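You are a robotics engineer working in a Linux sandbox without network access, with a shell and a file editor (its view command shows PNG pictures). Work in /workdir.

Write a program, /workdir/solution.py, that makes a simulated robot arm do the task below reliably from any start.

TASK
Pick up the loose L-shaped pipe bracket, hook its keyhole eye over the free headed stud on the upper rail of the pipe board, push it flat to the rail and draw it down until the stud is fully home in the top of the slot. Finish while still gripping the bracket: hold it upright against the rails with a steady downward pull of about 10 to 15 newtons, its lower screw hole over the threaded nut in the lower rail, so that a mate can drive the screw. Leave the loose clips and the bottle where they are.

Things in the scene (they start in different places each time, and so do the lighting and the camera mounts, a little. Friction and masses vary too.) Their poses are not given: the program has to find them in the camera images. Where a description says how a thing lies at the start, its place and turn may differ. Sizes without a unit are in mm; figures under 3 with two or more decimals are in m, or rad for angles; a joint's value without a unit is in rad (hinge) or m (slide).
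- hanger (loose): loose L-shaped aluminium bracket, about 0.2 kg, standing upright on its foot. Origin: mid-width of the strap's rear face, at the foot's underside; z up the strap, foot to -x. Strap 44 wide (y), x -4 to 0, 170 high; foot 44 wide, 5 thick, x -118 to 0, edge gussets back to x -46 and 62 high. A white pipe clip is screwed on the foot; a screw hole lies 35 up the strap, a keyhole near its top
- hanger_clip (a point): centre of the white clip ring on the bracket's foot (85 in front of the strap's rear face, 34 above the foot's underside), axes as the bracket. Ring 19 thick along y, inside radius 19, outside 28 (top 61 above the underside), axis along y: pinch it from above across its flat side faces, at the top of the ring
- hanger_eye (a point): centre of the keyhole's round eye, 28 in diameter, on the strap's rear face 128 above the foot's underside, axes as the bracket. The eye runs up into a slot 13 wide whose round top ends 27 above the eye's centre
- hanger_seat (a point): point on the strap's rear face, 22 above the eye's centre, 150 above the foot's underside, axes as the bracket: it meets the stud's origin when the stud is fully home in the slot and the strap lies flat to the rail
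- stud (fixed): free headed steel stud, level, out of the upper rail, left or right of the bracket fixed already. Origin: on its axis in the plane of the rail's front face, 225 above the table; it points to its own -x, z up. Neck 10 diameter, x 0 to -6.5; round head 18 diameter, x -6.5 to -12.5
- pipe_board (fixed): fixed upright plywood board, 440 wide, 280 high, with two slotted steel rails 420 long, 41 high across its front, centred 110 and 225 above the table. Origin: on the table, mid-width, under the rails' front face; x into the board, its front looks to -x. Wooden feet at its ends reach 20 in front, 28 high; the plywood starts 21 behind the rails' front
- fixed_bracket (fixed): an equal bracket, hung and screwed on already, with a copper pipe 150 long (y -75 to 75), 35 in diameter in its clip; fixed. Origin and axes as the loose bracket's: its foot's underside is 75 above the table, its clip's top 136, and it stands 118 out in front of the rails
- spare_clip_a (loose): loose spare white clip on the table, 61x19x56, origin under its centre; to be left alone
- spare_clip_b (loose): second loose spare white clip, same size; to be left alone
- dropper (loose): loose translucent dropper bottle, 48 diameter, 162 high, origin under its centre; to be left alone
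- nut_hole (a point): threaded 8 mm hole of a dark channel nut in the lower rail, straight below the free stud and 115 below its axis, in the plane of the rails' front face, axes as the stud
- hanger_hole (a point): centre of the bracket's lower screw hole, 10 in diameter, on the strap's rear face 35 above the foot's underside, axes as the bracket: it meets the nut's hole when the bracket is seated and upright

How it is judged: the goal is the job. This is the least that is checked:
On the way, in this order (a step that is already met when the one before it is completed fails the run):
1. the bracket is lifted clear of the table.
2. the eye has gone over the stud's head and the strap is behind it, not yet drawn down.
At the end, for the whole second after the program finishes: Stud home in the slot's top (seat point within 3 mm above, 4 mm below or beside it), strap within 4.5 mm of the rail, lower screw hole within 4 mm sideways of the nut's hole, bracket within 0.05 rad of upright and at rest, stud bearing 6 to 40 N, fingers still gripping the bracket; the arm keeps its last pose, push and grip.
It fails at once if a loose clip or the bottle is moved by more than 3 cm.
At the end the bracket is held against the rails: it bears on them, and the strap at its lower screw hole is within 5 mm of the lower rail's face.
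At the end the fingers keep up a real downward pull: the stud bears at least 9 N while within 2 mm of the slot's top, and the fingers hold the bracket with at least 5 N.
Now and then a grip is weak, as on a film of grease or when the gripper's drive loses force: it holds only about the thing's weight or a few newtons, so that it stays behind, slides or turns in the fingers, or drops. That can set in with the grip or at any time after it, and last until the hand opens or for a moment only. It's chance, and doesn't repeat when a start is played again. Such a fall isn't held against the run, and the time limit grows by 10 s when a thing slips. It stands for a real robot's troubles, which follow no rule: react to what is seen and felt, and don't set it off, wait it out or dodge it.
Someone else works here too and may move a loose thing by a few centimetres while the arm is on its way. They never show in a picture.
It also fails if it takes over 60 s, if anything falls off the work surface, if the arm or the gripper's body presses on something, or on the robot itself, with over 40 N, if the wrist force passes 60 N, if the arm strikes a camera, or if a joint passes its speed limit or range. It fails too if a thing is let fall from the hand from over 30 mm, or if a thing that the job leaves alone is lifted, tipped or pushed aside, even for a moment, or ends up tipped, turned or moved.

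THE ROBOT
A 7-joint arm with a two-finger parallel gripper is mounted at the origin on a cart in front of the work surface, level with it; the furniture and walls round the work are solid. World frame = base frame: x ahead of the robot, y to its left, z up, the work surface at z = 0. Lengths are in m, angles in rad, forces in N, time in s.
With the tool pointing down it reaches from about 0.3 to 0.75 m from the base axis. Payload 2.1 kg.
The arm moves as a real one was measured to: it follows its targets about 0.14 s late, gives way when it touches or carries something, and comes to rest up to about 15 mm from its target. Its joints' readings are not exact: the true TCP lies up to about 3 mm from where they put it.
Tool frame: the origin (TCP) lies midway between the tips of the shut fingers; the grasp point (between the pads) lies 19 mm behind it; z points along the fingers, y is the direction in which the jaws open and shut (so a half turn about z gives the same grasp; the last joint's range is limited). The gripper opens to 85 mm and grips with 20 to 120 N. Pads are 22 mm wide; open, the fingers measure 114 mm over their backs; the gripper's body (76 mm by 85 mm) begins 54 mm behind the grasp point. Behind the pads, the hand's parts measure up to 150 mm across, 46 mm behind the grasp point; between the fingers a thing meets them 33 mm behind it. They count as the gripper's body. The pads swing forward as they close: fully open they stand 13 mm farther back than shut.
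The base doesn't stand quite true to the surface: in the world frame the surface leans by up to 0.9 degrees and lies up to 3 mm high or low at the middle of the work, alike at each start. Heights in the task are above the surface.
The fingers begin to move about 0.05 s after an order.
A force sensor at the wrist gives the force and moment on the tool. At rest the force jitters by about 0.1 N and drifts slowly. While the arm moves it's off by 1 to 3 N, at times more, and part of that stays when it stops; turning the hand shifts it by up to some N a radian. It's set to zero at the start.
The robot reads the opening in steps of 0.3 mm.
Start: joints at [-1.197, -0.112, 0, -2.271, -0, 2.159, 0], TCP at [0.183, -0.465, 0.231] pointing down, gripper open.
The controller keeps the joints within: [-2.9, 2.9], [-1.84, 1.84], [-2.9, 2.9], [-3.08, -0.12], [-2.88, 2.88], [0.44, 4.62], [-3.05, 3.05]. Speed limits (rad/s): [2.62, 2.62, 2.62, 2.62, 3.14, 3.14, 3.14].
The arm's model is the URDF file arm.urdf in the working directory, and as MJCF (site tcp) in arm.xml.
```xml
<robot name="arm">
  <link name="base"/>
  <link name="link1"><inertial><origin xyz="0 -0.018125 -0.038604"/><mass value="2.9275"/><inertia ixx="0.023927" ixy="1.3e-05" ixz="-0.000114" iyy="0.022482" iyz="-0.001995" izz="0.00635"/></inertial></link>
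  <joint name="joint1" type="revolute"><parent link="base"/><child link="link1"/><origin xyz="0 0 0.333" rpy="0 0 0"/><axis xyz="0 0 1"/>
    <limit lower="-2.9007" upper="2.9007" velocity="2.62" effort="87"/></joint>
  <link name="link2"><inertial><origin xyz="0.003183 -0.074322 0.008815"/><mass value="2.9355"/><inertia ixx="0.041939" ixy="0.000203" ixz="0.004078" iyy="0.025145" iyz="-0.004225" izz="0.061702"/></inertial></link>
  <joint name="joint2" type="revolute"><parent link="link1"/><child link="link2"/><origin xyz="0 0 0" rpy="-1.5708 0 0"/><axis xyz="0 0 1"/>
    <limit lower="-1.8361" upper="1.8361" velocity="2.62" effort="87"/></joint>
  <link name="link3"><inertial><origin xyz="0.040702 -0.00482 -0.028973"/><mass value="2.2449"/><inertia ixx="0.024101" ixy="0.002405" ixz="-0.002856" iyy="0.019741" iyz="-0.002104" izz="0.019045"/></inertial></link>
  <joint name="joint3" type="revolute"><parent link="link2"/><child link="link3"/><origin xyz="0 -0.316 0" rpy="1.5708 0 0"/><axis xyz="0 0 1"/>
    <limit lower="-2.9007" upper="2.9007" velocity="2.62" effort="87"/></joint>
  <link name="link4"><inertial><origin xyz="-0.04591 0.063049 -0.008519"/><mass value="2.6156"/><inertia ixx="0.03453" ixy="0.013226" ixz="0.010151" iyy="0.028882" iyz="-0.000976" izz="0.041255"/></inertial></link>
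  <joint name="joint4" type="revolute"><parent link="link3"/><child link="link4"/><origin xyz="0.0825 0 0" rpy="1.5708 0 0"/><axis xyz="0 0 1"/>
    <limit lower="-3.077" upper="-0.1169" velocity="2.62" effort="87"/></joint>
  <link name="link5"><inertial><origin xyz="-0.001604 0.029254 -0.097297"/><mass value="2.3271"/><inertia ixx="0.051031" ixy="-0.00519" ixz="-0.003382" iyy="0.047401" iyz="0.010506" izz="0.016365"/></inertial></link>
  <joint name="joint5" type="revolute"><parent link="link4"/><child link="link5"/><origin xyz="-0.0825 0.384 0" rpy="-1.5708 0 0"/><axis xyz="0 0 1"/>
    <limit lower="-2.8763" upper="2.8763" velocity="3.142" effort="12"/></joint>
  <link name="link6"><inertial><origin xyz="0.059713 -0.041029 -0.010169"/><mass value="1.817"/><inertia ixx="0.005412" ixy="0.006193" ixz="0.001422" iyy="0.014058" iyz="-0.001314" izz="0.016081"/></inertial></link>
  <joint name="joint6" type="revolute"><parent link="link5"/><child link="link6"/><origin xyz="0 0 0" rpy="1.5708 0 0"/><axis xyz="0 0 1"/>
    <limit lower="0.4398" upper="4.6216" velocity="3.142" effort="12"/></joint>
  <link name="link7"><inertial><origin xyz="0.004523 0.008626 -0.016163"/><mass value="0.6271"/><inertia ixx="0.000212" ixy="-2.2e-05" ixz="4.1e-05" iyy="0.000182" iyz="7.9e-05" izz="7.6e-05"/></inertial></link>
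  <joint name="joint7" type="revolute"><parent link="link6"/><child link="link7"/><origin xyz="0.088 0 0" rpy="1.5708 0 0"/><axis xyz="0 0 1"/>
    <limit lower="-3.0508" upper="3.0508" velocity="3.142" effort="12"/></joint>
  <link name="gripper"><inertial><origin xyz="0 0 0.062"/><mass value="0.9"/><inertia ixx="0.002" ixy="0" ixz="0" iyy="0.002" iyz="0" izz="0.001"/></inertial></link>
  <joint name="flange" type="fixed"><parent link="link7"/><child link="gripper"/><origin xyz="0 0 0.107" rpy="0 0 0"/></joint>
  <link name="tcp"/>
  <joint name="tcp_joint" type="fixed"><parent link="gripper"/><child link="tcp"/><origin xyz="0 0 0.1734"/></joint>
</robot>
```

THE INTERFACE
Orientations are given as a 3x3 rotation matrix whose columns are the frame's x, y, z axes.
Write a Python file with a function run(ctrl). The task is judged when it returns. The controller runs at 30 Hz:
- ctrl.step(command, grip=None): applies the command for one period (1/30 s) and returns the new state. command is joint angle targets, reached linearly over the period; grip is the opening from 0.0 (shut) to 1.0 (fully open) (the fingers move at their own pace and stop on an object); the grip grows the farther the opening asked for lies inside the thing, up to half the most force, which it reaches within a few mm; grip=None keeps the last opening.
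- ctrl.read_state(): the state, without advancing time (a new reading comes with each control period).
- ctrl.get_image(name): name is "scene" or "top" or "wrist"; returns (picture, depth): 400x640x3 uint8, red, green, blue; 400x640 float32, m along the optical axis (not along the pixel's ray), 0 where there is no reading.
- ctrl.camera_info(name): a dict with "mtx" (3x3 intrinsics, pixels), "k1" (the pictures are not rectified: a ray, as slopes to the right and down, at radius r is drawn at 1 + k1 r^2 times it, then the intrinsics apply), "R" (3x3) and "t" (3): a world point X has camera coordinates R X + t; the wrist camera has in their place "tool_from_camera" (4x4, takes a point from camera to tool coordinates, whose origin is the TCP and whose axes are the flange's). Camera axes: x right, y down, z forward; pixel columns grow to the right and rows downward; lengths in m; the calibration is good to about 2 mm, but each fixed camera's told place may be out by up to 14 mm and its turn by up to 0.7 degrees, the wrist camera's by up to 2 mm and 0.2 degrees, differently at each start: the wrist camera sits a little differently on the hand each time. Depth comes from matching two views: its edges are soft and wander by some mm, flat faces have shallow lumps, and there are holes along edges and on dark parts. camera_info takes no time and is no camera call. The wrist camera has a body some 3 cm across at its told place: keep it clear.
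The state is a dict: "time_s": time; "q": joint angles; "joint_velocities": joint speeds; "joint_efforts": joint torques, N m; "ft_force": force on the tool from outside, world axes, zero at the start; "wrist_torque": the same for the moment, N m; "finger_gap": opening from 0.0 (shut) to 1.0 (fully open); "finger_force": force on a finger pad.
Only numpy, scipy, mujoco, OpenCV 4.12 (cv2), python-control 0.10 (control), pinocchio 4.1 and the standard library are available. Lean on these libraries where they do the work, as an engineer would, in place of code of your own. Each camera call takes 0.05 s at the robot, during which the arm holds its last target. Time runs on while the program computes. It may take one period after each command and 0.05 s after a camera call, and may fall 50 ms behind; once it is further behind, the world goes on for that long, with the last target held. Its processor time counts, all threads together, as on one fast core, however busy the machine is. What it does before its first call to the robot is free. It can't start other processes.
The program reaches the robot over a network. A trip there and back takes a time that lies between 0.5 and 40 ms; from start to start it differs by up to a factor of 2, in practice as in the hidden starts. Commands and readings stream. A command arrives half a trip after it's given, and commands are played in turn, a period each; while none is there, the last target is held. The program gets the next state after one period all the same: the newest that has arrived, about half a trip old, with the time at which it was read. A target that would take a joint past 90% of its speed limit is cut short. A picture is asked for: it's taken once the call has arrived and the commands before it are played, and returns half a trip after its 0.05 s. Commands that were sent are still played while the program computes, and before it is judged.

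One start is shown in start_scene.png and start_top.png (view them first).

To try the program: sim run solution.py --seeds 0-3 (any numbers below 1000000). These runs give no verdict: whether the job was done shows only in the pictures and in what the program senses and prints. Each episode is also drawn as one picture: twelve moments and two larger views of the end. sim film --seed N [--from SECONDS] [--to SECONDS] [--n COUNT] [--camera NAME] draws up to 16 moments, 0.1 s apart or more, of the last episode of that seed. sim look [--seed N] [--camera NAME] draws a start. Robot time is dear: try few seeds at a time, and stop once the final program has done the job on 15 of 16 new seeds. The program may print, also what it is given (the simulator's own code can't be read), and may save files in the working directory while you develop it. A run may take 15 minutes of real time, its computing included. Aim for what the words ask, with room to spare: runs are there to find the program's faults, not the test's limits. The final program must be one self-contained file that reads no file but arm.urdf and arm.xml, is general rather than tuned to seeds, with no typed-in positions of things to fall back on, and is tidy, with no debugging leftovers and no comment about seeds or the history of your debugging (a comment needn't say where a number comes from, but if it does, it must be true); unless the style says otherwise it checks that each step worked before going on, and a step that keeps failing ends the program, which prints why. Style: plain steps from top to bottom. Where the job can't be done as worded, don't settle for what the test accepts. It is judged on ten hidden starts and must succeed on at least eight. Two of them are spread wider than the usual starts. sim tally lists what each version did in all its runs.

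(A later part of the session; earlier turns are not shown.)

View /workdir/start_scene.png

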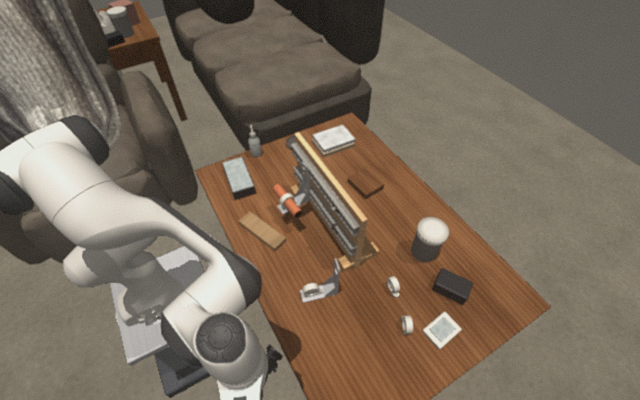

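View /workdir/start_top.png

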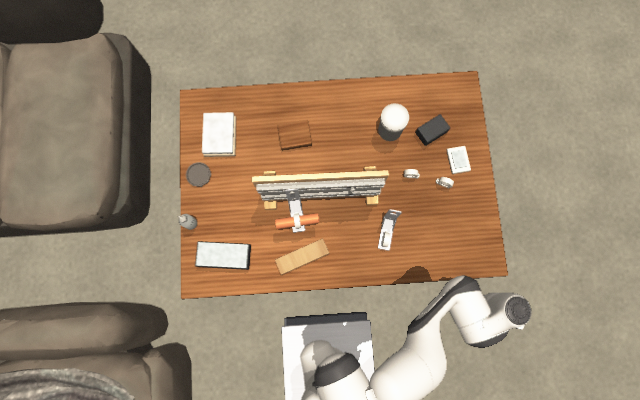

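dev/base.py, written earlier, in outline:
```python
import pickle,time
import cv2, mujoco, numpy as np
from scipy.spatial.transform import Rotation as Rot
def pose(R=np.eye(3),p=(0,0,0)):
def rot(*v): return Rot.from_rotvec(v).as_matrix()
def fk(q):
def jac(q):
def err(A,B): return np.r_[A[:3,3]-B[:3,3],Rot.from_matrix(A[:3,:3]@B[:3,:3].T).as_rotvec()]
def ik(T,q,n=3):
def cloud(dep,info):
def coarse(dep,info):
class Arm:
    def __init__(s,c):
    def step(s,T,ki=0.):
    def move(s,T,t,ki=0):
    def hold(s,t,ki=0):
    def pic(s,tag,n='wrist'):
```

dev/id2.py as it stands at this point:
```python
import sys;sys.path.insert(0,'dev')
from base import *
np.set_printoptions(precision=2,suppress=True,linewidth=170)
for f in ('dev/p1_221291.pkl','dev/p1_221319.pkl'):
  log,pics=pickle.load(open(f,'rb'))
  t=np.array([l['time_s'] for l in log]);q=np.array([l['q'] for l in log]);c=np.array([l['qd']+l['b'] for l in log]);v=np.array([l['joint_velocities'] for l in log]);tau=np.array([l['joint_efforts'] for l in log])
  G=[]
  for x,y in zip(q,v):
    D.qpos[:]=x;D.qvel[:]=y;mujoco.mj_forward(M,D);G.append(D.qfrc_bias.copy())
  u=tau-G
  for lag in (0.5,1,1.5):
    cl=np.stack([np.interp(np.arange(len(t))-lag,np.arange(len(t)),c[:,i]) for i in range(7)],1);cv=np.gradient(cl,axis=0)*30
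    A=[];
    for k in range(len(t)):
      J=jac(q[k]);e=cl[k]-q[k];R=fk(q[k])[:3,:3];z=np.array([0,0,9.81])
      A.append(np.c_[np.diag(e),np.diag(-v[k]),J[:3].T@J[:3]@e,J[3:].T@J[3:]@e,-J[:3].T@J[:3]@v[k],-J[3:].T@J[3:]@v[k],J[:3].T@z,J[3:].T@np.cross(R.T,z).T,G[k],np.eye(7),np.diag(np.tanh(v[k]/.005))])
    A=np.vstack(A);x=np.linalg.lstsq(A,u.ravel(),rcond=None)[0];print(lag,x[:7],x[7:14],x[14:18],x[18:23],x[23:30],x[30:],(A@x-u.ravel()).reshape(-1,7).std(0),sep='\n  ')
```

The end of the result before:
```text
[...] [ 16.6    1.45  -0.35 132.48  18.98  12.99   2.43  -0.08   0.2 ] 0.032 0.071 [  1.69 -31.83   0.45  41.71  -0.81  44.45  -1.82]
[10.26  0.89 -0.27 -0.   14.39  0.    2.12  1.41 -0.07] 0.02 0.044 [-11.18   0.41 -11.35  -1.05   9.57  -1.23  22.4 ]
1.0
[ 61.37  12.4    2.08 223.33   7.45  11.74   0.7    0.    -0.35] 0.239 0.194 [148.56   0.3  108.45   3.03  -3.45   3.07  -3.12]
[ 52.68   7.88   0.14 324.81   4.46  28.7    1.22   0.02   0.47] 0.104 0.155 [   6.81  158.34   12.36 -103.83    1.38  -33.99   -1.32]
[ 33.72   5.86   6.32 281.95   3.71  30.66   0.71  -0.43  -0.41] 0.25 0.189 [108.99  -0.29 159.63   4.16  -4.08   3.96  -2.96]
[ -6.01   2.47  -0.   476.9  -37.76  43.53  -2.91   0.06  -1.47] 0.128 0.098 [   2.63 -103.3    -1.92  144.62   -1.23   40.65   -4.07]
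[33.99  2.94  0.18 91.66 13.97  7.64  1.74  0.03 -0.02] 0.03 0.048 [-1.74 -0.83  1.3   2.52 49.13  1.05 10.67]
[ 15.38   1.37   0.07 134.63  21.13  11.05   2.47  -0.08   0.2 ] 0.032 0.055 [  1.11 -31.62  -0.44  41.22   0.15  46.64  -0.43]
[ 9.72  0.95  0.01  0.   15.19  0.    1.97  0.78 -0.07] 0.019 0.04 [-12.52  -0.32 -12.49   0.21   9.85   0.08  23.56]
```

```bash
cd /workdir; sed -i 's/J=jac(q\[k\]);e=cl\[k\]-q\[k\];R=fk(q\[k\])\[:3,:3\];/J=jac(q[k]);e=cl[k]-q[k];R=fk(q[k])[:3,:3];J[:3]+=np.cross(J[3:].T,-.1734*R[:,2]).T;/; s/(0.5,1,1.5)/(.75,1,1.25)/' dev/id2.py; python3 dev/id2.py
```

```text
0.75
  [39.56 30.31 49.62 24.17 34.45 23.33 10.45]
  [5.37 6.05 5.86 5.58 3.12 2.21 1.12]
  [375.41  14.65  35.26   2.04]
  [-0.09 -0.   -0.    0.01  0.02]
  [-0.28  0.2  -0.28 -0.09 -0.03  0.03 -0.08]
  [0.02 0.02 0.01 0.03 0.02 0.03 0.  ]
  [0.08 0.1  0.08 0.07 0.03 0.03 0.03]
1
  [38.91 29.03 50.66 25.55 34.55 24.75  9.74]
  [4.97 6.15 5.5  5.66 2.84 2.17 0.97]
  [409.61  16.18  36.22   2.07]
  [-0.06  0.01  0.    0.01  0.02]
  [-0.27  0.36 -0.27 -0.23 -0.01 -0.06 -0.08]
  [ 0.02  0.01  0.   -0.02  0.01  0.   -0.  ]
  [0.09 0.1  0.08 0.07 0.02 0.03 0.02]
1.25
  [38.23 28.03 51.46 26.68 34.39 25.59  9.03]
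  [4.57 6.24 5.09 5.66 2.52 2.04 0.83]
  [439.76  17.53  36.15   2.06]
  [-0.04  0.01  0.    0.01  0.02]
  [-0.26  0.46 -0.26 -0.32  0.01 -0.12 -0.08]
  [ 0.02  0.01 -0.   -0.06  0.01 -0.02 -0.  ]
  [0.1  0.11 0.09 0.09 0.04 0.05 0.03]
0.75
  [41.12 28.41 49.18 22.2  34.77 23.53  9.92]
  [5.37 5.63 5.53 5.3  3.16 2.22 1.01]
  [380.06  13.97  36.     1.99]
  [-0.08 -0.01  0.    0.    0.02]
  [-0.26  0.11 -0.26 -0.03  0.01  0.09 -0.07]
  [-0.01  0.01 -0.02  0.03  0.01  0.03  0.  ]
  [0.07 0.11 0.08 0.08 0.03 0.04 0.02]
1
  [40.51 28.36 50.37 23.19 34.63 25.03  9.68]
  [4.93 5.94 5.12 5.36 2.86 2.19 0.93]
  [409.89  14.96  36.27   1.96]
  [-0.08  0.    0.    0.01  0.02]
  [-0.27  0.24 -0.27 -0.15  0.01 -0.01 -0.08]
  [-0.01 -0.01 -0.04 -0.02  0.01  0.01  0.  ]
  [0.07 0.12 0.07 0.08 0.02 0.04 0.02]
1.25
  [39.76 28.58 51.27 23.93 34.4  25.92  9.46]
  [4.47 6.22 4.68 5.35 2.53 2.07 0.85]
  [435.47  15.78  35.62   1.9 ]
  [-0.09  0.01  0.    0.01  0.02]
  [-0.27  0.35 -0.27 -0.23  0.01 -0.08 -0.08]
  [-0.01 -0.02 -0.05 -0.05  0.01 -0.01  0.  ]
  [0.09 0.14 0.08 0.09 0.03 0.05 0.02]
```

```bash
cd /workdir; cat > dev/fake.py <<'E'
import sys;sys.path.insert(0,'dev')
from base import *
KQ=np.array([40,30,50,25,35,25,10.]);DQ=np.array([5,6,5,5,3,2,1.]);KX=np.repeat([400,15.],3);DX=np.repeat([37,2.],3)
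FR=np.array([.9,1.1,.75,.85,1.07,.5,.38])
def fj(q):
    J=jac(q);J[:3]+=np.cross(J[3:].T,-.1734*D.site_xmat[0].reshape(3,3)[:,2]).T;return J
class Fake:
    def __init__(s,fs=1,delay=.035):
        s.q=np.array([-1.197,-.112,0,-2.271,0,2.159,0]);s.v=np.zeros(7);s.t=0;s.cm=[s.q.copy()]*3;s.f=FR*fs;s.delay=delay;s.rng=np.random.default_rng(0)
    def read_state(s): return dict(time_s=s.t,q=s.q+s.rng.normal(0,2e-5,7),joint_velocities=s.v+s.rng.normal(0,1e-3,7),ft_force=np.zeros(3))
    def step(s,c,g=None):
        s.cm=s.cm[1:]+[c.copy()];s.cm=s.cm;C=np.array([s.cm[0]]+s.cm);J=fj(s.q);mujoco.mj_crb(M,D);Mm=np.zeros((7,7));mujoco.mj_fullM(M,Mm,D.qM) if hasattr(D,'qM') and False else None
        for i in range(7):
            x=np.zeros(7);x[i]=1;r=np.zeros(7);mujoco.mj_mulM(M,D,r,x);Mm[i]=r
        K=np.diag(KQ)+J.T*KX@J;Dm=np.diag(DQ)+J.T*DX@J;n=8;h=DT/n;A=Mm+h*Dm
        for k in range(n):
            u=2+(k+1)/n-s.delay/DT;i=min(int(u),2);cc=C[i]+(u-i)*(C[i+1]-C[i])
            b=Mm@s.v+h*(K@(cc-s.q)+np.array([-.2,.6,-.2,-.4,0,0,0]));v=s.v.copy()
            for _ in range(12):
                for j in range(7):
                    r=b[j]-A[j]@v+A[j,j]*v[j];v[j]=np.sign(r)*max(abs(r)-h*s.f[j],0)/A[j,j]
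            s.v=v;s.q=s.q+h*v
        s.t+=DT;return s.read_state()
class A2(Arm):
    def __init__(s,c,P):
        super().__init__(c);s.P=P;s.I=np.zeros(7);s.E=[];s.f=np.zeros(7)
    def step(s,T,ki=0):
        P=s.P;s.T=T;s.q=ik(T,s.q,2);s.hist=s.hist[1:]+[s.q];h=s.hist
        J=fj(s.q);K=np.diag(KQ)+J.T*KX@J;Dm=np.diag(DQ)+J.T*DX@J
        v=(h[-1]-h[-2])/DT;a=(h[-1]-2*h[-2]+h[-3])/DT**2;mujoco.mj_crb(M,D);Ma=np.zeros(7);mujoco.mj_mulM(M,D,Ma,a)
        e=h[-4]-s.st['q'];ev=(h[-3]-h[-5])/(2*DT)-s.st['joint_velocities']
        s.I=np.clip(s.I+DT*(P['ki']*K@e+P['ks']*FR*np.tanh(e/P['es'])),-2*FR,2*FR)
        tau=Dm@v+Ma+P['ff']*FR*np.tanh(v/.01+e/P['e0'])+s.I+P['kp']*K@e+P['kd']*Dm@ev
        s.st=s.c.step(h[-2]+np.linalg.solve(K,tau));s.E.append(err(fk(s.st['q']),fk(h[-4])))
    def hold(s,t):
        for _ in range(int(t/DT)): s.step(s.T)
def trial(P,fs,delay):
    a=A2(Fake(fs,delay),P);ends=[];slow=[]
    for T,t in ((pose(DOWN,[.4,-.3,.27]),1.5),(pose(rot(0,-.5,0)@DOWN,[.55,.05,.27]),1.5),(pose(rot(0,0,-.4)@DOWN,[.45,-.27,.12]),1.5),(pose(rot(0,0,-.45)@DOWN,[.452,-.275,.035]),1),(pose(DOWN,[.54,0,.13]),2),(pose(DOWN,[.541,.003,.132]),.3),(pose(DOWN,[.57,0.003,.132]),1.5)):
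        n=len(a.E);a.move(T,t);a.hold(.5);ends.append(a.E[-1]);slow.append(abs(np.array(a.E[n:])).max(0))
    a.hold(1.5);E=np.array(a.E);f=lambda x:np.array([np.linalg.norm(x[:,:3],axis=1),np.linalg.norm(x[:,3:],axis=1)])*1e3
    return f(np.array(ends)).max(1),f(np.array(slow))[:,-1],f(E).max(1),f(E[-30:]-E[-30:].mean(0)).max(1)
if __name__=='__main__':
  np.set_printoptions(precision=1,suppress=True)
  b=dict(ki=2,ks=0,es=.002,ff=.8,e0=.003,kp=.5,kd=.3)
  for ch in ({},dict(kp=1,kd=.5),dict(kp=0,kd=0),dict(e0=.0015),dict(e0=.006),dict(ki=4,kp=1,kd=.5),dict(ks=2),dict(ks=2,ki=1,kp=1,kd=.5),dict(ks=4,ki=2,kp=1,kd=.5,e0=.005),dict(ff=.6,e0=.0015,ki=3,kp=1,kd=.5)):
    print(ch)
    for fs,dl in ((1,.03),(.75,.045),(1.3,.02)): print('   ',*trial({**b,**ch},fs,dl))
E
python3 dev/fake.py
cat > dev/v2.py <<'E'
import sys;sys.path.insert(0,'dev')
from base import *
import matplotlib;matplotlib.use('Agg');import matplotlib.pyplot as plt
fig,ax=plt.subplots(3,4,figsize=(20,15))
log,pics=pickle.load(open('dev/p1_221291.pkl','rb'))
for r,tag in enumerate(('h1','h3','b2')):
    p=[p for p in pics if p['tag']==tag][0];C=np.linalg.inv(pose(rot(0,0,-.54),[.527,-.31,0]))@p['T']@p['info']['tool_from_camera']
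    P=cloud(p['dep'],p['info'])@C[:3,:3].T+C[:3,3]
    k=(p['dep']>.17)&(abs(P[...,0]+.05)<.09)&(abs(P[...,1])<.05)&(P[...,2]<.18);Q=P[k]*1e3
    ax[r,0].scatter(Q[:,0],Q[:,2],c=Q[:,1],s=2,cmap='turbo');ax[r,1].scatter(Q[:,0],Q[:,1],c=Q[:,2],s=4,cmap='turbo',vmin=-10,vmax=70);ax[r,2].scatter(Q[:,1],Q[:,2],c=p['im'][k]/255,s=4)
    for j in range(3):ax[r,j].grid();ax[r,j].set_aspect(1)
    ax[r,3].imshow(p['im'][150:380,220:370] if r<2 else p['im'][:120,:180])
plt.tight_layout();plt.savefig('m.png',dpi=90)
E
python3 dev/v2.py
```

View /workdir/m.png

```text
{}
    [1.3 3.9] [1.4 2.5] [17.2 53.2] [0.1 0.2]
    [0.9 2.4] [1.7 1.7] [14.8 45. ] [0.1 0.2]
    [ 1.7 10. ] [2.  4.9] [18.9 59.2] [0.1 0.3]
{'kp': 1, 'kd': 0.5}
    [1.1 3.1] [1.4 2.4] [16.8 52.3] [0.  0.2]
    [0.7 1.7] [1.4 1.6] [15.1 46.1] [0.1 0.2]
    [1.9 6.6] [1.9 4.5] [18.2 56.9] [0.1 0.3]
{'kp': 0, 'kd': 0}
    [1.5 4.8] [1.9 2.3] [17.9 55. ] [0.1 0.2]
    [1.3 3.7] [2.5 2.3] [14.3 43.2] [0.1 0.3]
    [ 2.2 12.3] [2.1 5.3] [20.4 63.7] [0.1 0.4]
{'e0': 0.0015}
    [1.  3.8] [1.4 2. ] [17.1 53.2] [0.1 0.1]
    [0.9 2.2] [1.4 1.4] [14.8 45. ] [0.1 0.2]
    [1.8 8.7] [1.8 4.9] [18.9 59.2] [0.1 0.2]
{'e0': 0.006}
    [1.5 4.1] [1.4 3. ] [17.2 53.2] [0.  0.2]
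    [0.9 2.8] [1.9 2.2] [14.8 45. ] [0.  0.1]
    [ 1.7 11.3] [2.1 5.1] [19.  59.2] [0.1 0.3]
{'ki': 4, 'kp': 1, 'kd': 0.5}
    [0.7 3.1] [1.9 2.1] [16.3 50.7] [0.1 0.2]
    [0.8 1.7] [1.6 1.5] [15.1 46.4] [0.1 0.2]
    [1.2 5.2] [1.5 2.4] [17.2 54.4] [0.1 0.3]
{'ks': 2}
    [1.  1.6] [2.7 3.8] [15.8 49. ] [0.1 0.4]
    [0.7 1.4] [2.5 3.7] [15.8 47.6] [0.2 0.4]
    [1.1 3.1] [2.4 2.1] [18.  52.2] [0.3 0.2]
{'ks': 2, 'ki': 1, 'kp': 1, 'kd': 0.5}
    [0.8 2.2] [2.2 5.3] [16.5 49.3] [0.1 0.5]
    [1.1 1.6] [2.2 3.5] [15.3 47.2] [0.1 0.2]
    [0.8 2.4] [2.9 5.6] [17.7 52.4] [0.  0.1]
{'ks': 4, 'ki': 2, 'kp': 1, 'kd': 0.5, 'e0': 0.005}
    [1.1 2.3] [3.5 3.2] [16.5 48.3] [0.9 0.6]
    [1.6 3.6] [4.  2.8] [15.9 47.8] [0.6 0.7]
    [1.  1.6] [2.7 2.6] [17.2 49. ] [0.2 0.6]
{'ff': 0.6, 'e0': 0.0015, 'ki': 3, 'kp': 1, 'kd': 0.5}
    [0.9 5.2] [1.3 2. ] [16.3 51.2] [0.  0.1]
    [0.6 3.2] [1.2 1.6] [14.9 45.9] [0.  0.2]
    [1.8 7.5] [1.5 4.8] [17.6 55.4] [0.1 0.2]
```

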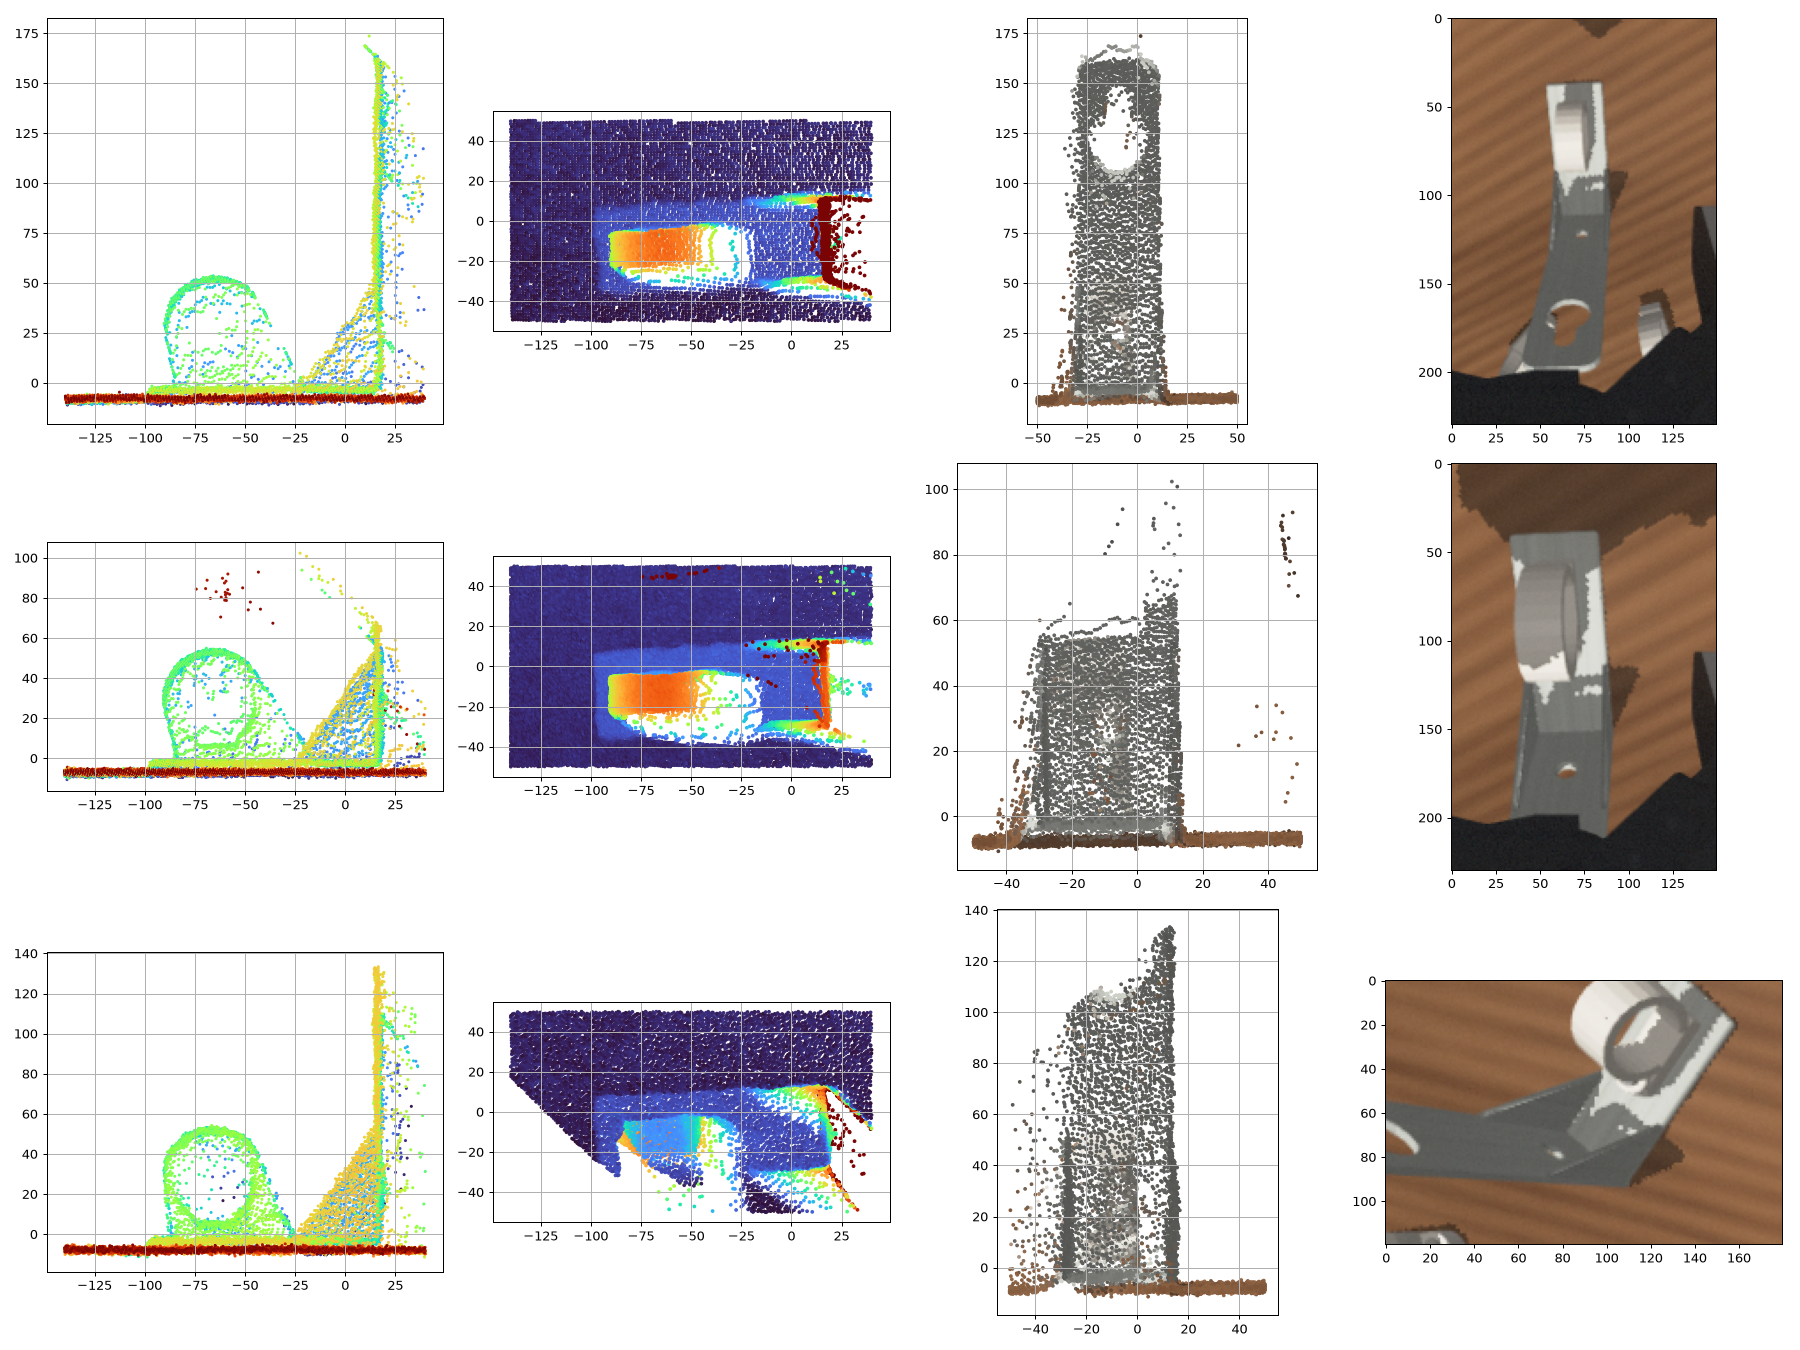

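```bash
cd /workdir; cat > dev/a_head.py <<'E'
"""Hang the loose pipe bracket on the free stud and hold it there for the screw.

run() at the end of the file is the job, step by step. Poses are 4x4 matrices in
the world frame unless their name says otherwise; units are m, rad, N and s.
"""
import cv2
import mujoco
import numpy as np
from scipy.spatial import cKDTree
from scipy.spatial.transform import Rotation

DT = 1 / 30

# The bracket, in its own frame.
RING_X, RING_Z, RING_RADIUS, RING_WIDTH = -0.085, 0.036, 0.025, 0.019
EYE_Z, SEAT_Z = 0.128, 0.150
GRASP_Z = 0.034            # the TCP's height, with the pads on the top of the ring
WEIGHT = 2.0

# The board.
STUD_Z, NUT_DROP, HEAD_FRONT, PLYWOOD_BACK = 0.225, 0.115, 0.0125, 0.021

OPEN, SHUT = 0.75, 0.0     # gripper orders
PULL, PUSH = 12.5, 4.0     # the final pull down and push on the rails


class Trouble(Exception):
    """A step did not work."""


# ---------------------------------------------------------------- geometry

def pose(x=0.0, y=0.0, z=0.0, roll=0.0, pitch=0.0, yaw=0.0):
    T = np.eye(4)
    T[:3, :3] = Rotation.from_euler("xyz", [roll, pitch, yaw]).as_matrix()
    T[:3, 3] = x, y, z
    return T


def frame(origin, up, ahead):
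    """The pose at origin with z along up and x as near to ahead as can be."""
    y = np.cross(up, ahead)
    y /= np.linalg.norm(y)
    T = np.eye(4)
    T[:3] = np.c_[np.cross(y, up), y, up, origin]
    return T


def apply(T, points):
    return points @ T[:3, :3].T + T[:3, 3]


def difference(A, B):
    """The shift and the turn, in the outer frame's axes, that take B to A."""
    turn = Rotation.from_matrix(A[:3, :3] @ B[:3, :3].T).as_rotvec()
    return np.r_[A[:3, 3] - B[:3, 3], turn]


def displaced(T, change):
    """The inverse of difference(): T shifted, and turned about its own origin."""
    T = T.copy()
    T[:3, :3] = Rotation.from_rotvec(change[3:]).as_matrix() @ T[:3, :3]
    T[:3, 3] += change[:3]
    return T


inv = np.linalg.inv
norm = np.linalg.norm
GRASP = pose(RING_X, 0, GRASP_Z, roll=np.pi)   # the tool in the bracket's frame


E
cat > dev/c_vision.py <<'E'
# ---------------------------------------------------------------- pictures

class Picture:
    """A colour picture with the world point of each pixel."""

    rays = {}

    def __init__(self, name, colour, depth, info, tool):
        self.colour, self.depth, self.tool = colour, depth, tool
        self.mtx, self.distortion = info["mtx"], np.array([info["k1"], 0, 0, 0])
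        if name == "wrist":
            self.camera = tool @ info["tool_from_camera"]
        else:
            self.camera = inv(np.r_[np.c_[info["R"], info["t"]], [[0, 0, 0, 1]]])
        key = (name, self.mtx.tobytes())
        if key not in self.rays:
            slopes = cv2.initInverseRectificationMap(
                self.mtx, self.distortion, None, np.eye(3), depth.shape[::-1], cv2.CV_32FC1)
            self.rays[key] = np.dstack([*slopes, np.ones_like(depth)])
        self.points = cv2.transform(self.rays[key] * depth[..., None], self.camera[:3])
        hsv = cv2.cvtColor(colour, cv2.COLOR_RGB2HSV)
        self.grey = (hsv[..., 1] < 70) & (hsv[..., 2] > 48)
        self.valid = depth > 0

    def smooth(self):
        """The pixels whose depth is not blurred by an edge."""
        spread = cv2.morphologyEx(self.depth, cv2.MORPH_GRADIENT, np.ones((3, 3), np.uint8))
        return self.valid & (spread < 0.035 * self.depth)

    def seen_from(self, T):
        """The x, y and z of every pixel in the frame T."""
        return cv2.split(cv2.transform(self.points, inv(T)[:3]))

    def brightness_at(self, points):
        """The picture's brightness at a grid of world points."""
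        pixels, _ = cv2.projectPoints(apply(inv(self.camera), points.reshape(-1, 3)),
                                      np.zeros(3), np.zeros(3), self.mtx, self.distortion)
        pixels = pixels.reshape(*points.shape[:2], 2).astype(np.float32)
        bright = cv2.cvtColor(self.colour, cv2.COLOR_RGB2GRAY).astype(np.float32)
        return cv2.remap(bright, pixels, None, cv2.INTER_LINEAR)


def blobs(mask, least):
    """The connected parts of a mask with at least so many pixels, largest first."""
    _, labels, stats, _ = cv2.connectedComponentsWithStats(mask.astype(np.uint8))
    areas = stats[1:, cv2.CC_STAT_AREA]
    return [labels == i + 1 for i in np.argsort(-areas) if areas[i] >= least]


def thinned(points, most):
    return points[np.linspace(0, len(points) - 1, min(most, len(points))).astype(int)]


def fit_plane(points, towards, tolerances):
    """A point and the normal of the plane that most of the points lie in."""
    if len(points) < 300:
        raise Trouble("too little of a flat face is in view")
    points = thinned(points, 4000).astype(float)
    centre, normal = np.median(points, axis=0), np.asarray(towards, float)
    for tolerance in tolerances:
        near = points[abs((points - centre) @ normal) < tolerance]
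        centre = near.mean(axis=0)
        normal = np.linalg.eigh(np.cov(near.T))[1][:, 0]
    return centre, normal * np.sign(normal @ towards)


def find_table(picture, tolerances=(0.012, 0.006, 0.003, 0.002)):
    """A frame in the table's surface, above or below the world's origin."""
    x, _, z = cv2.split(picture.points)
    low = picture.valid & (x > 0.25) & (abs(z) < 0.05)
    centre, up = fit_plane(picture.points[low], (0, 0, 1), tolerances)
    return frame([0, 0, centre @ up / up[2]], up, (1, 0, 0))


# ---------------------------------------------------------------- the board

def find_board_roughly(top, table):
    """The board's pose, and the fixed bracket's place along it, from the top camera."""
    x, y, z = top.seen_from(table)
    crest = top.valid & (x > 0.35) & (z > 0.235) & (z < 0.30)
    for blob in blobs(crest, 200):
        flat = np.c_[x[blob], y[blob]]
        spread, axes = np.linalg.eigh(np.cov(flat.T))
        if spread[0] < 0.03 ** 2 and spread[1] > 0.09 ** 2:
            break
    else:
        raise Trouble("the board is not in the top camera's picture")
    ahead = axes[:, 0] * np.sign(axes[0, 0])
    board = table @ pose(*flat.mean(axis=0), yaw=np.arctan2(ahead[1], ahead[0])) @ pose(-0.018)

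    x, y, z = top.seen_from(board)
    pipes = blobs(top.valid & ~top.grey & (abs(x - RING_X) < 0.035) & (abs(y) < 0.24)
                  & (z > 0.08) & (z < 0.15), 30)
    if not pipes:
        raise Trouble("the fixed bracket's pipe is not in the top camera's picture")
    return board, float(np.mean([np.mean(y[pipe]) for pipe in pipes[:2]]))


def mirror_line(picture, plane, half_width, half_height):
    """The y, in a frame, about which its y-z plane looks symmetric, and how well."""
    step, reach = 0.00025, 16
    side = round(half_width / step)
    y, z = np.meshgrid(np.arange(-side - reach, side + reach + 1) * step,
                       np.arange(-half_height, half_height, 0.001))
    patch = picture.brightness_at(apply(plane, np.dstack([0 * y, y, z])))
    windows = [patch[:, i:i + 2 * side + 1] for i in range(2 * reach + 1)]
    windows = [w - w.mean(axis=1, keepdims=True) for w in windows]
    scores = [np.sum(w * w[:, ::-1]) / np.sum(w * w) for w in windows]
    return (np.argmax(scores) - reach) * step, max(scores)


def find_stud(picture, board, fixed_y):
    """The free stud's pose from a wrist picture of the board."""
    table = find_table(picture)
    smooth = picture.smooth()
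    x, y, z = picture.seen_from(board)
    plywood = smooth & (abs(x - PLYWOOD_BACK) < 0.03) & (abs(y) < 0.19) & (abs(y - fixed_y) > 0.05)
    plywood &= (abs(z - 0.165) < 0.02) | (abs(z - 0.262) < 0.008)
    centre, ahead = fit_plane(picture.points[plywood], board[:3, 0], (0.008, 0.004, 0.002, 0.002))
    origin = centre - PLYWOOD_BACK * ahead
    origin -= (origin - table[:3, 3]) @ table[:3, 2] * table[:3, 2]
    rails = frame(origin, table[:3, 2], ahead)

    free_side = (abs(y) < 0.21) & (abs(y - fixed_y) > 0.06)
    x, y, z = picture.seen_from(rails)
    heads = blobs(picture.valid & free_side & (abs(x + HEAD_FRONT) < 0.004)
                  & (abs(z - STUD_Z) < 0.015), 40)
    for head in heads:
        if np.std(y[head]) > 0.007:
            continue
        stud = rails @ pose(0, np.mean(y[head]), STUD_Z)
        head_y, head_score = mirror_line(picture, stud @ pose(-HEAD_FRONT), 0.011, 0.008)
        nut_y, nut_score = mirror_line(picture, stud @ pose(z=-NUT_DROP), 0.022, 0.007)
        print("DBG stud", len(heads), head.sum(), np.round([x[head].mean()*1e3, z[head].mean()*1e3, head_y*1e3, nut_y*1e3, head_score, nut_score, ahead@table[:3,2]*1e3], 2), table[:3,2].round(4))
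        if nut_score > 0.6:
            return stud @ pose(y=np.median([0, head_y, nut_y]))
    raise Trouble("no free stud with a nut below it is in view")


# ---------------------------------------------------------------- the bracket

SPACING = 0.002


def bracket_surface():
    """Points on the bracket's faces, and their normals."""
    def span(low, high):
        return np.linspace(low, high, round((high - low) / SPACING) + 1)

    def grid(xs, ys, zs):
        return np.stack(np.meshgrid(xs, ys, zs), axis=-1).reshape(-1, 3)

    across = span(-0.022, 0.022)
    faces = []
    for x, facing in ((-0.004, -1), (0.0, 1)):
        p = grid(x, across, span(0, 0.170))
        eye = np.hypot(p[:, 1], p[:, 2] - EYE_Z) < 0.014
        slot = (abs(p[:, 1]) < 0.0065) & (p[:, 2] > EYE_Z) & (p[:, 2] < EYE_Z + 0.027)
        faces.append((p[~eye & ~slot], (facing, 0, 0)))
    for z, facing in ((0.005, 1), (0.0, -1)):
        faces.append((grid(span(-0.118, 0), across, z), (0, 0, facing)))
    faces.append((grid(-0.002, across, 0.170), (0, 0, 1)))
    for side in (-1, 1):
        for y, facing in ((0.022, 1), (0.019, -1)):
            p = grid(span(-0.046, -0.004), side * y, span(0.005, 0.062))
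            under_slope = p[:, 2] - 0.005 < (p[:, 0] + 0.046) * 57 / 42
            faces.append((p[under_slope], (0, side * facing, 0)))
    for angle in np.linspace(0, 2 * np.pi, 80, endpoint=False):
        out = np.array([np.cos(angle), 0, np.sin(angle)])
        centre = np.array([RING_X, 0, RING_Z])
        line = grid(0, span(-RING_WIDTH / 2, RING_WIDTH / 2), 0)
        faces.append((centre + RING_RADIUS * out + line, out))
        faces.append((centre + 0.020 * out + line, -out))
        for side in (-1, 1):
            rim = np.outer([0.021, 0.024], out) + [0, side * RING_WIDTH / 2, 0]
            faces.append((centre + rim, (0, side, 0)))
    return (np.vstack([p for p, _ in faces]),
            np.vstack([np.broadcast_to(n, p.shape) for p, n in faces]).astype(float))


SURFACE, NORMALS = bracket_surface()
ON_TABLE = np.eye(6)[:, [0, 1, 5]]   # the ways it can move, in its own frame
IN_FINGERS = np.eye(6)[:, [0, 2, 4]]
ANY_WAY = np.eye(6)


def bracket_pixels(picture, floor):
    """The grey pixels of a wrist picture that are neither table nor gripper."""
    x, y, z = picture.seen_from(picture.tool)
    fingers = (abs(x) < 0.022) & (abs(y) > 0.012) & (abs(y) < 0.08) & (z < 0.004)
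    body = (abs(x) < 0.045) & (z < -0.045)
    height = picture.seen_from(floor)[2]
    return picture.smooth() & picture.grey & ~fingers & ~body & (height > 0.002)


def register(points, camera, guess, ways, scales):
    """Fit the bracket to points (robust ICP); gives its pose and the points' distances."""
    facing = np.sum((apply(inv(guess), camera[:3, 3]) - SURFACE) * NORMALS, axis=1) > 0
    surface, normals = SURFACE[facing], NORMALS[facing]
    tree = cKDTree(surface, balanced_tree=False, compact_nodes=False)
    for scale in scales:
        p = apply(inv(guess), points)
        distance, nearest = tree.query(p)
        offset, normal = p - surface[nearest], normals[nearest]
        above = np.sum(offset * normal, axis=1)
        beside = offset - above[:, None] * normal
        overhang = norm(beside, axis=1) + 1e-9
        outside = overhang > 0.75 * SPACING
        direction = np.r_[normal, (beside / overhang[:, None])[outside]]
        residual = np.r_[above, overhang[outside] - 0.5 * SPACING]
        weight = (1 + (np.r_[distance, distance[outside]] / scale) ** 2) ** -2
        A = np.c_[direction, np.cross(np.r_[p, p[outside]], direction)] @ ways
        damping = ways.T * np.repeat([0.2, 0.0005], 3) @ ways
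        change = np.linalg.solve(A.T * weight @ A + damping, A.T @ (weight * residual))
        guess = guess @ displaced(np.eye(4), ways @ change)
    return guess, tree.query(apply(inv(guess), points))[0]


E
cat > dev/t1.py <<'E'
import pickle,time,sys
exec(open('dev/a_head.py').read()+open('dev/c_vision.py').read())
np.set_printoptions(precision=4,suppress=True,linewidth=170)
out=[]
for f in ('dev/p1_221291.pkl','dev/p1_221319.pkl'):
    log,pics=pickle.load(open(f,'rb'));t0=time.time()
    P={p['tag']:Picture('top' if p['tag'] in('top','scene') else 'wrist',p['im'],p['dep'],p['info'],p['T']) for p in pics};print(time.time()-t0)
    table=find_table(P['top'],(.02,.012,.008,.008));board,fy=find_board_roughly(P['top'],table);print(board[:3,3],fy)
    for t in('b0','b1'):
        t0=time.time();s=find_stud(P[t],board,fy);print(difference(s,np.eye(4)),time.time()-t0)
        y,z=np.meshgrid(np.arange(-.03,.03,.0002),np.arange(.02,-.02,-.0002))
        ims=[P[t].brightness_at(apply(s@T,np.dstack([0*y,y,z]))) for T in(pose(-.0125),pose(z=-.115))]
        for i in ims: i[100,::6]=255;i[::6,150]=255
        out.append(np.vstack(ims)*2)
    g=pose(.545,-.328,0,yaw=-.5) if '291' in f else pose(.56,-.27,0,yaw=-.28)
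    for t in('h0','h1','h2','h3'):
        t0=time.time();tb=find_table(P[t]);m=bracket_pixels(P[t],tb);pts=P[t].points[m];l=apply(inv(g),pts);pts=thinned(pts[(abs(l[:,0]+.055)<.08)&(abs(l[:,1])<.04)],1200)
        o=g[:3,3]-(g[:3,3]-tb[:3,3])@tb[:3,2]*tb[:3,2]
        g,d=register(pts,P[t].camera,frame(o,tb[:3,2],g[:3,0]),ON_TABLE,[.02,.02,.01,.01,.005,.005,.003,.003,.003,.003]);t0=time.time()-t0
        g2,d=register(pts,P[t].camera,g,ANY_WAY,[.003]*8)
        print(t,difference(g@pose(-.085),np.eye(4)),difference(inv(g)@g2,np.eye(4))*1e3,(d<.0025).mean(),t0)
        l=apply(inv(g),pts);l=l[(l[:,0]<-.055)&(l[:,2]>.04)&(abs(l[:,1])<.007)];c=np.linalg.lstsq(np.c_[2*l[:,[0,2]],np.ones(len(l))],(l[:,[0,2]]**2).sum(1),rcond=None)[0];print('   ring',c[:2],np.sqrt(c[2]+c[:2]@c[:2]))
cv2.imwrite('m.png',np.hstack(out))
E
OMP_NUM_THREADS=1 python3 dev/t1.py
```

View /workdir/m.png

```text
0.16300654411315918
[ 0.6537  0.0886 -0.0082] 0.08688421547412872
DBG stud 1 204 [-11.99 227.87  -0.25   1.75   0.56   0.67   3.14] [-0.0059 -0.0101  0.9999]
[ 0.695  -0.0475  0.2205  0.0092 -0.0072  0.2784] 0.022472381591796875
DBG stud 1 350 [-12.35 226.64  -0.5    0.5    0.36   0.6    1.36] [-0.0049 -0.0091  0.9999]
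Traceback (most recent call last):
  File "/workdir/dev/t1.py", line 10, in <module>
    t0=time.time();s=find_stud(P[t],board,fy);print(difference(s,np.eye(4)),time.time()-t0)
                     ~~~~~~~~~^^^^^^^^^^^^^^^
  File "<string>", line 208, in find_stud
Trouble: no free stud with a nut below it is in view
```

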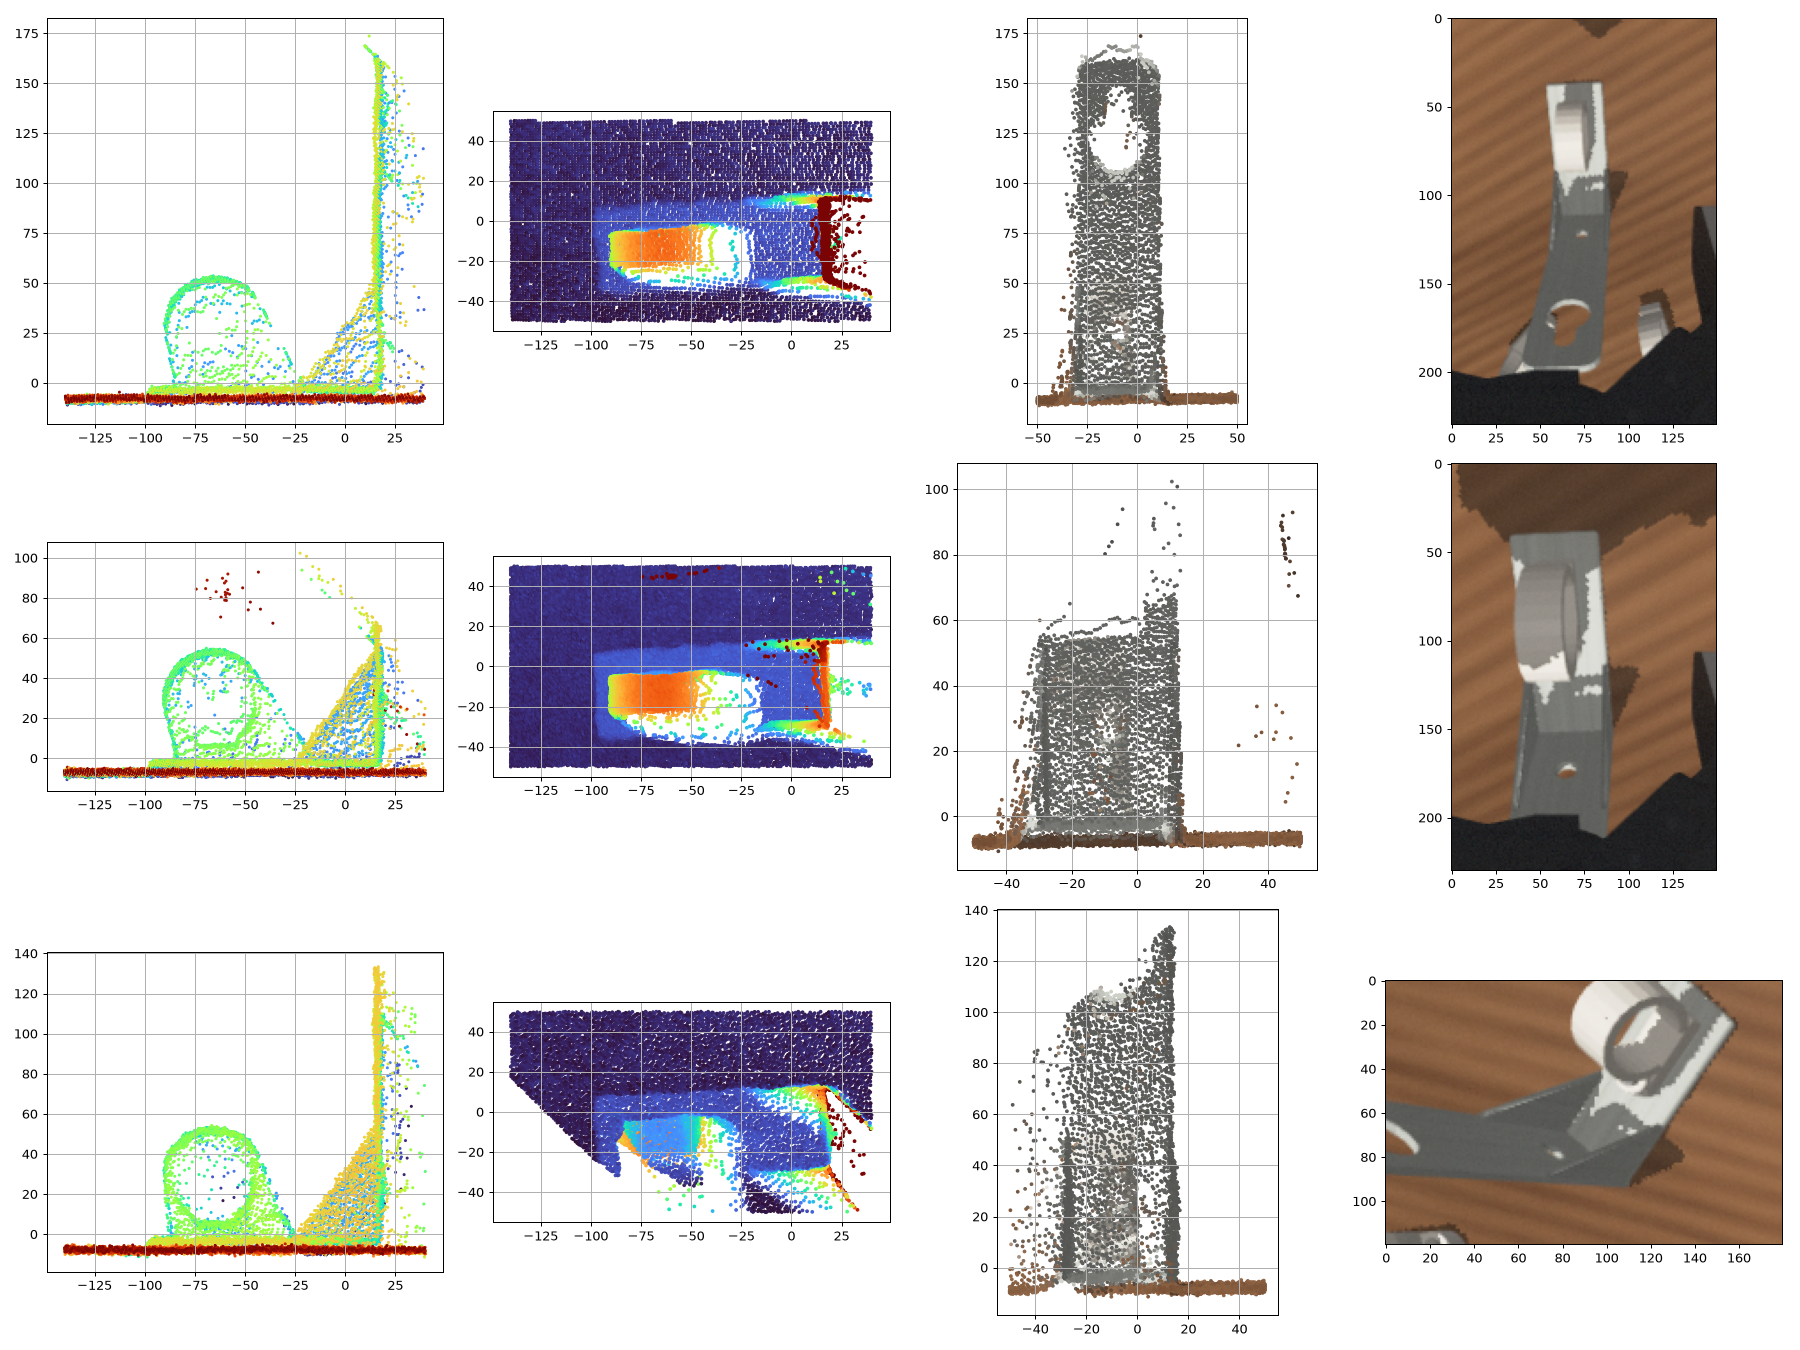

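```bash
cd /workdir; sed -i 's/nut_score > 0.6/nut_score > 0.1/' dev/c_vision.py; OMP_NUM_THREADS=1 python3 dev/t1.py
```

View /workdir/m.png

```text
0.15551495552062988
[ 0.6537  0.0886 -0.0082] 0.08688421547412872
DBG stud 1 204 [-11.99 227.87  -0.25   1.75   0.56   0.67   3.14] [-0.0059 -0.0101  0.9999]
[ 0.695  -0.0475  0.2205  0.0092 -0.0072  0.2784] 0.017468690872192383
DBG stud 1 350 [-12.35 226.64  -0.5    0.5    0.36   0.6    1.36] [-0.0049 -0.0091  0.9999]
[ 0.6942 -0.048   0.2204  0.0083 -0.0061  0.2763] 0.01774454116821289
h0 [ 0.4655 -0.2882 -0.0086  0.0115 -0.0034 -0.4957] [ 0.3437 -0.0525  0.3428 -1.2732 -3.7266 -0.7569] 0.9758333333333333 0.036031246185302734
   ring [-0.0852  0.0357] 0.025193808100788282
h1 [ 0.4647 -0.2892 -0.0086  0.0106 -0.0032 -0.4862] [-0.1354 -0.0646 -0.1086 -2.1201  1.4192 -0.0704] 0.9783333333333334 0.025691747665405273
   ring [-0.0853  0.0356] 0.02525945376322266
h2 [ 0.4645 -0.2892 -0.0079  0.011  -0.0033 -0.4759] [-0.2162  0.0522 -0.1682  1.5596  3.0553  0.6826] 0.9883333333333333 0.01920461654663086
   ring [-0.0852  0.0347] 0.026068891704211998
h3 [ 0.4649 -0.2891 -0.0075  0.0102 -0.0043 -0.4726] [ 0.0582  0.1702  0.0446  4.7789 -1.781   0.0972] 0.9825 0.023218154907226562
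   ring [-0.0861  0.0362] 0.024410374314898602
0.03175663948059082
[ 0.6744 -0.0132 -0.0145] -0.08855296671390533
DBG stud 1 241 [-11.77 227.74   0.25   2.     0.84   0.78   3.27] [-0.0038 -0.0121  0.9999]
[ 0.672   0.0898  0.2194  0.0121 -0.0039  0.011 ] 0.016980648040771484
DBG stud 1 357 [-12.01 226.92   0.     1.5    0.87   0.83   3.15] [-0.0036 -0.0125  0.9999]
[ 0.672   0.0896  0.2196  0.0124 -0.0036  0.0109] 0.01649022102355957
h0 [ 0.4669 -0.2373 -0.0091  0.0126 -0.0042 -0.2668] [ 0.2551  0.1746  0.1343  3.8425 -2.7428  0.0847] 0.9841666666666666 0.023229122161865234
   ring [-0.0857  0.0358] 0.024895643495394606
h1 [ 0.4662 -0.2382 -0.009   0.0112 -0.0036 -0.2712] [ 0.4104 -0.2694  0.3522 -0.9308 -4.2542 -2.7787] 0.9875 0.02187204360961914
   ring [-0.0855  0.0355] 0.025050872618026257
h2 [ 0.4665 -0.2378 -0.0083  0.0118 -0.0046 -0.2709] [ 0.11    0.2091  0.0477  6.1643 -1.4706  0.1041] 0.99 0.021153926849365234
   ring [-0.0854  0.0349] 0.0256190680339151
h3 [ 0.4663 -0.2381 -0.0081  0.0112 -0.005  -0.2683] [ 0.007   0.1755 -0.0603  4.9285 -0.3249 -0.7924] 0.9933333333333333 0.021742820739746094
   ring [-0.0855  0.0355] 0.025150863437792142
[ WARN:0@0.951] global loadsave.cpp:1063 imwrite_ Unsupported depth image for selected encoder is fallbacked to CV_8U.
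```

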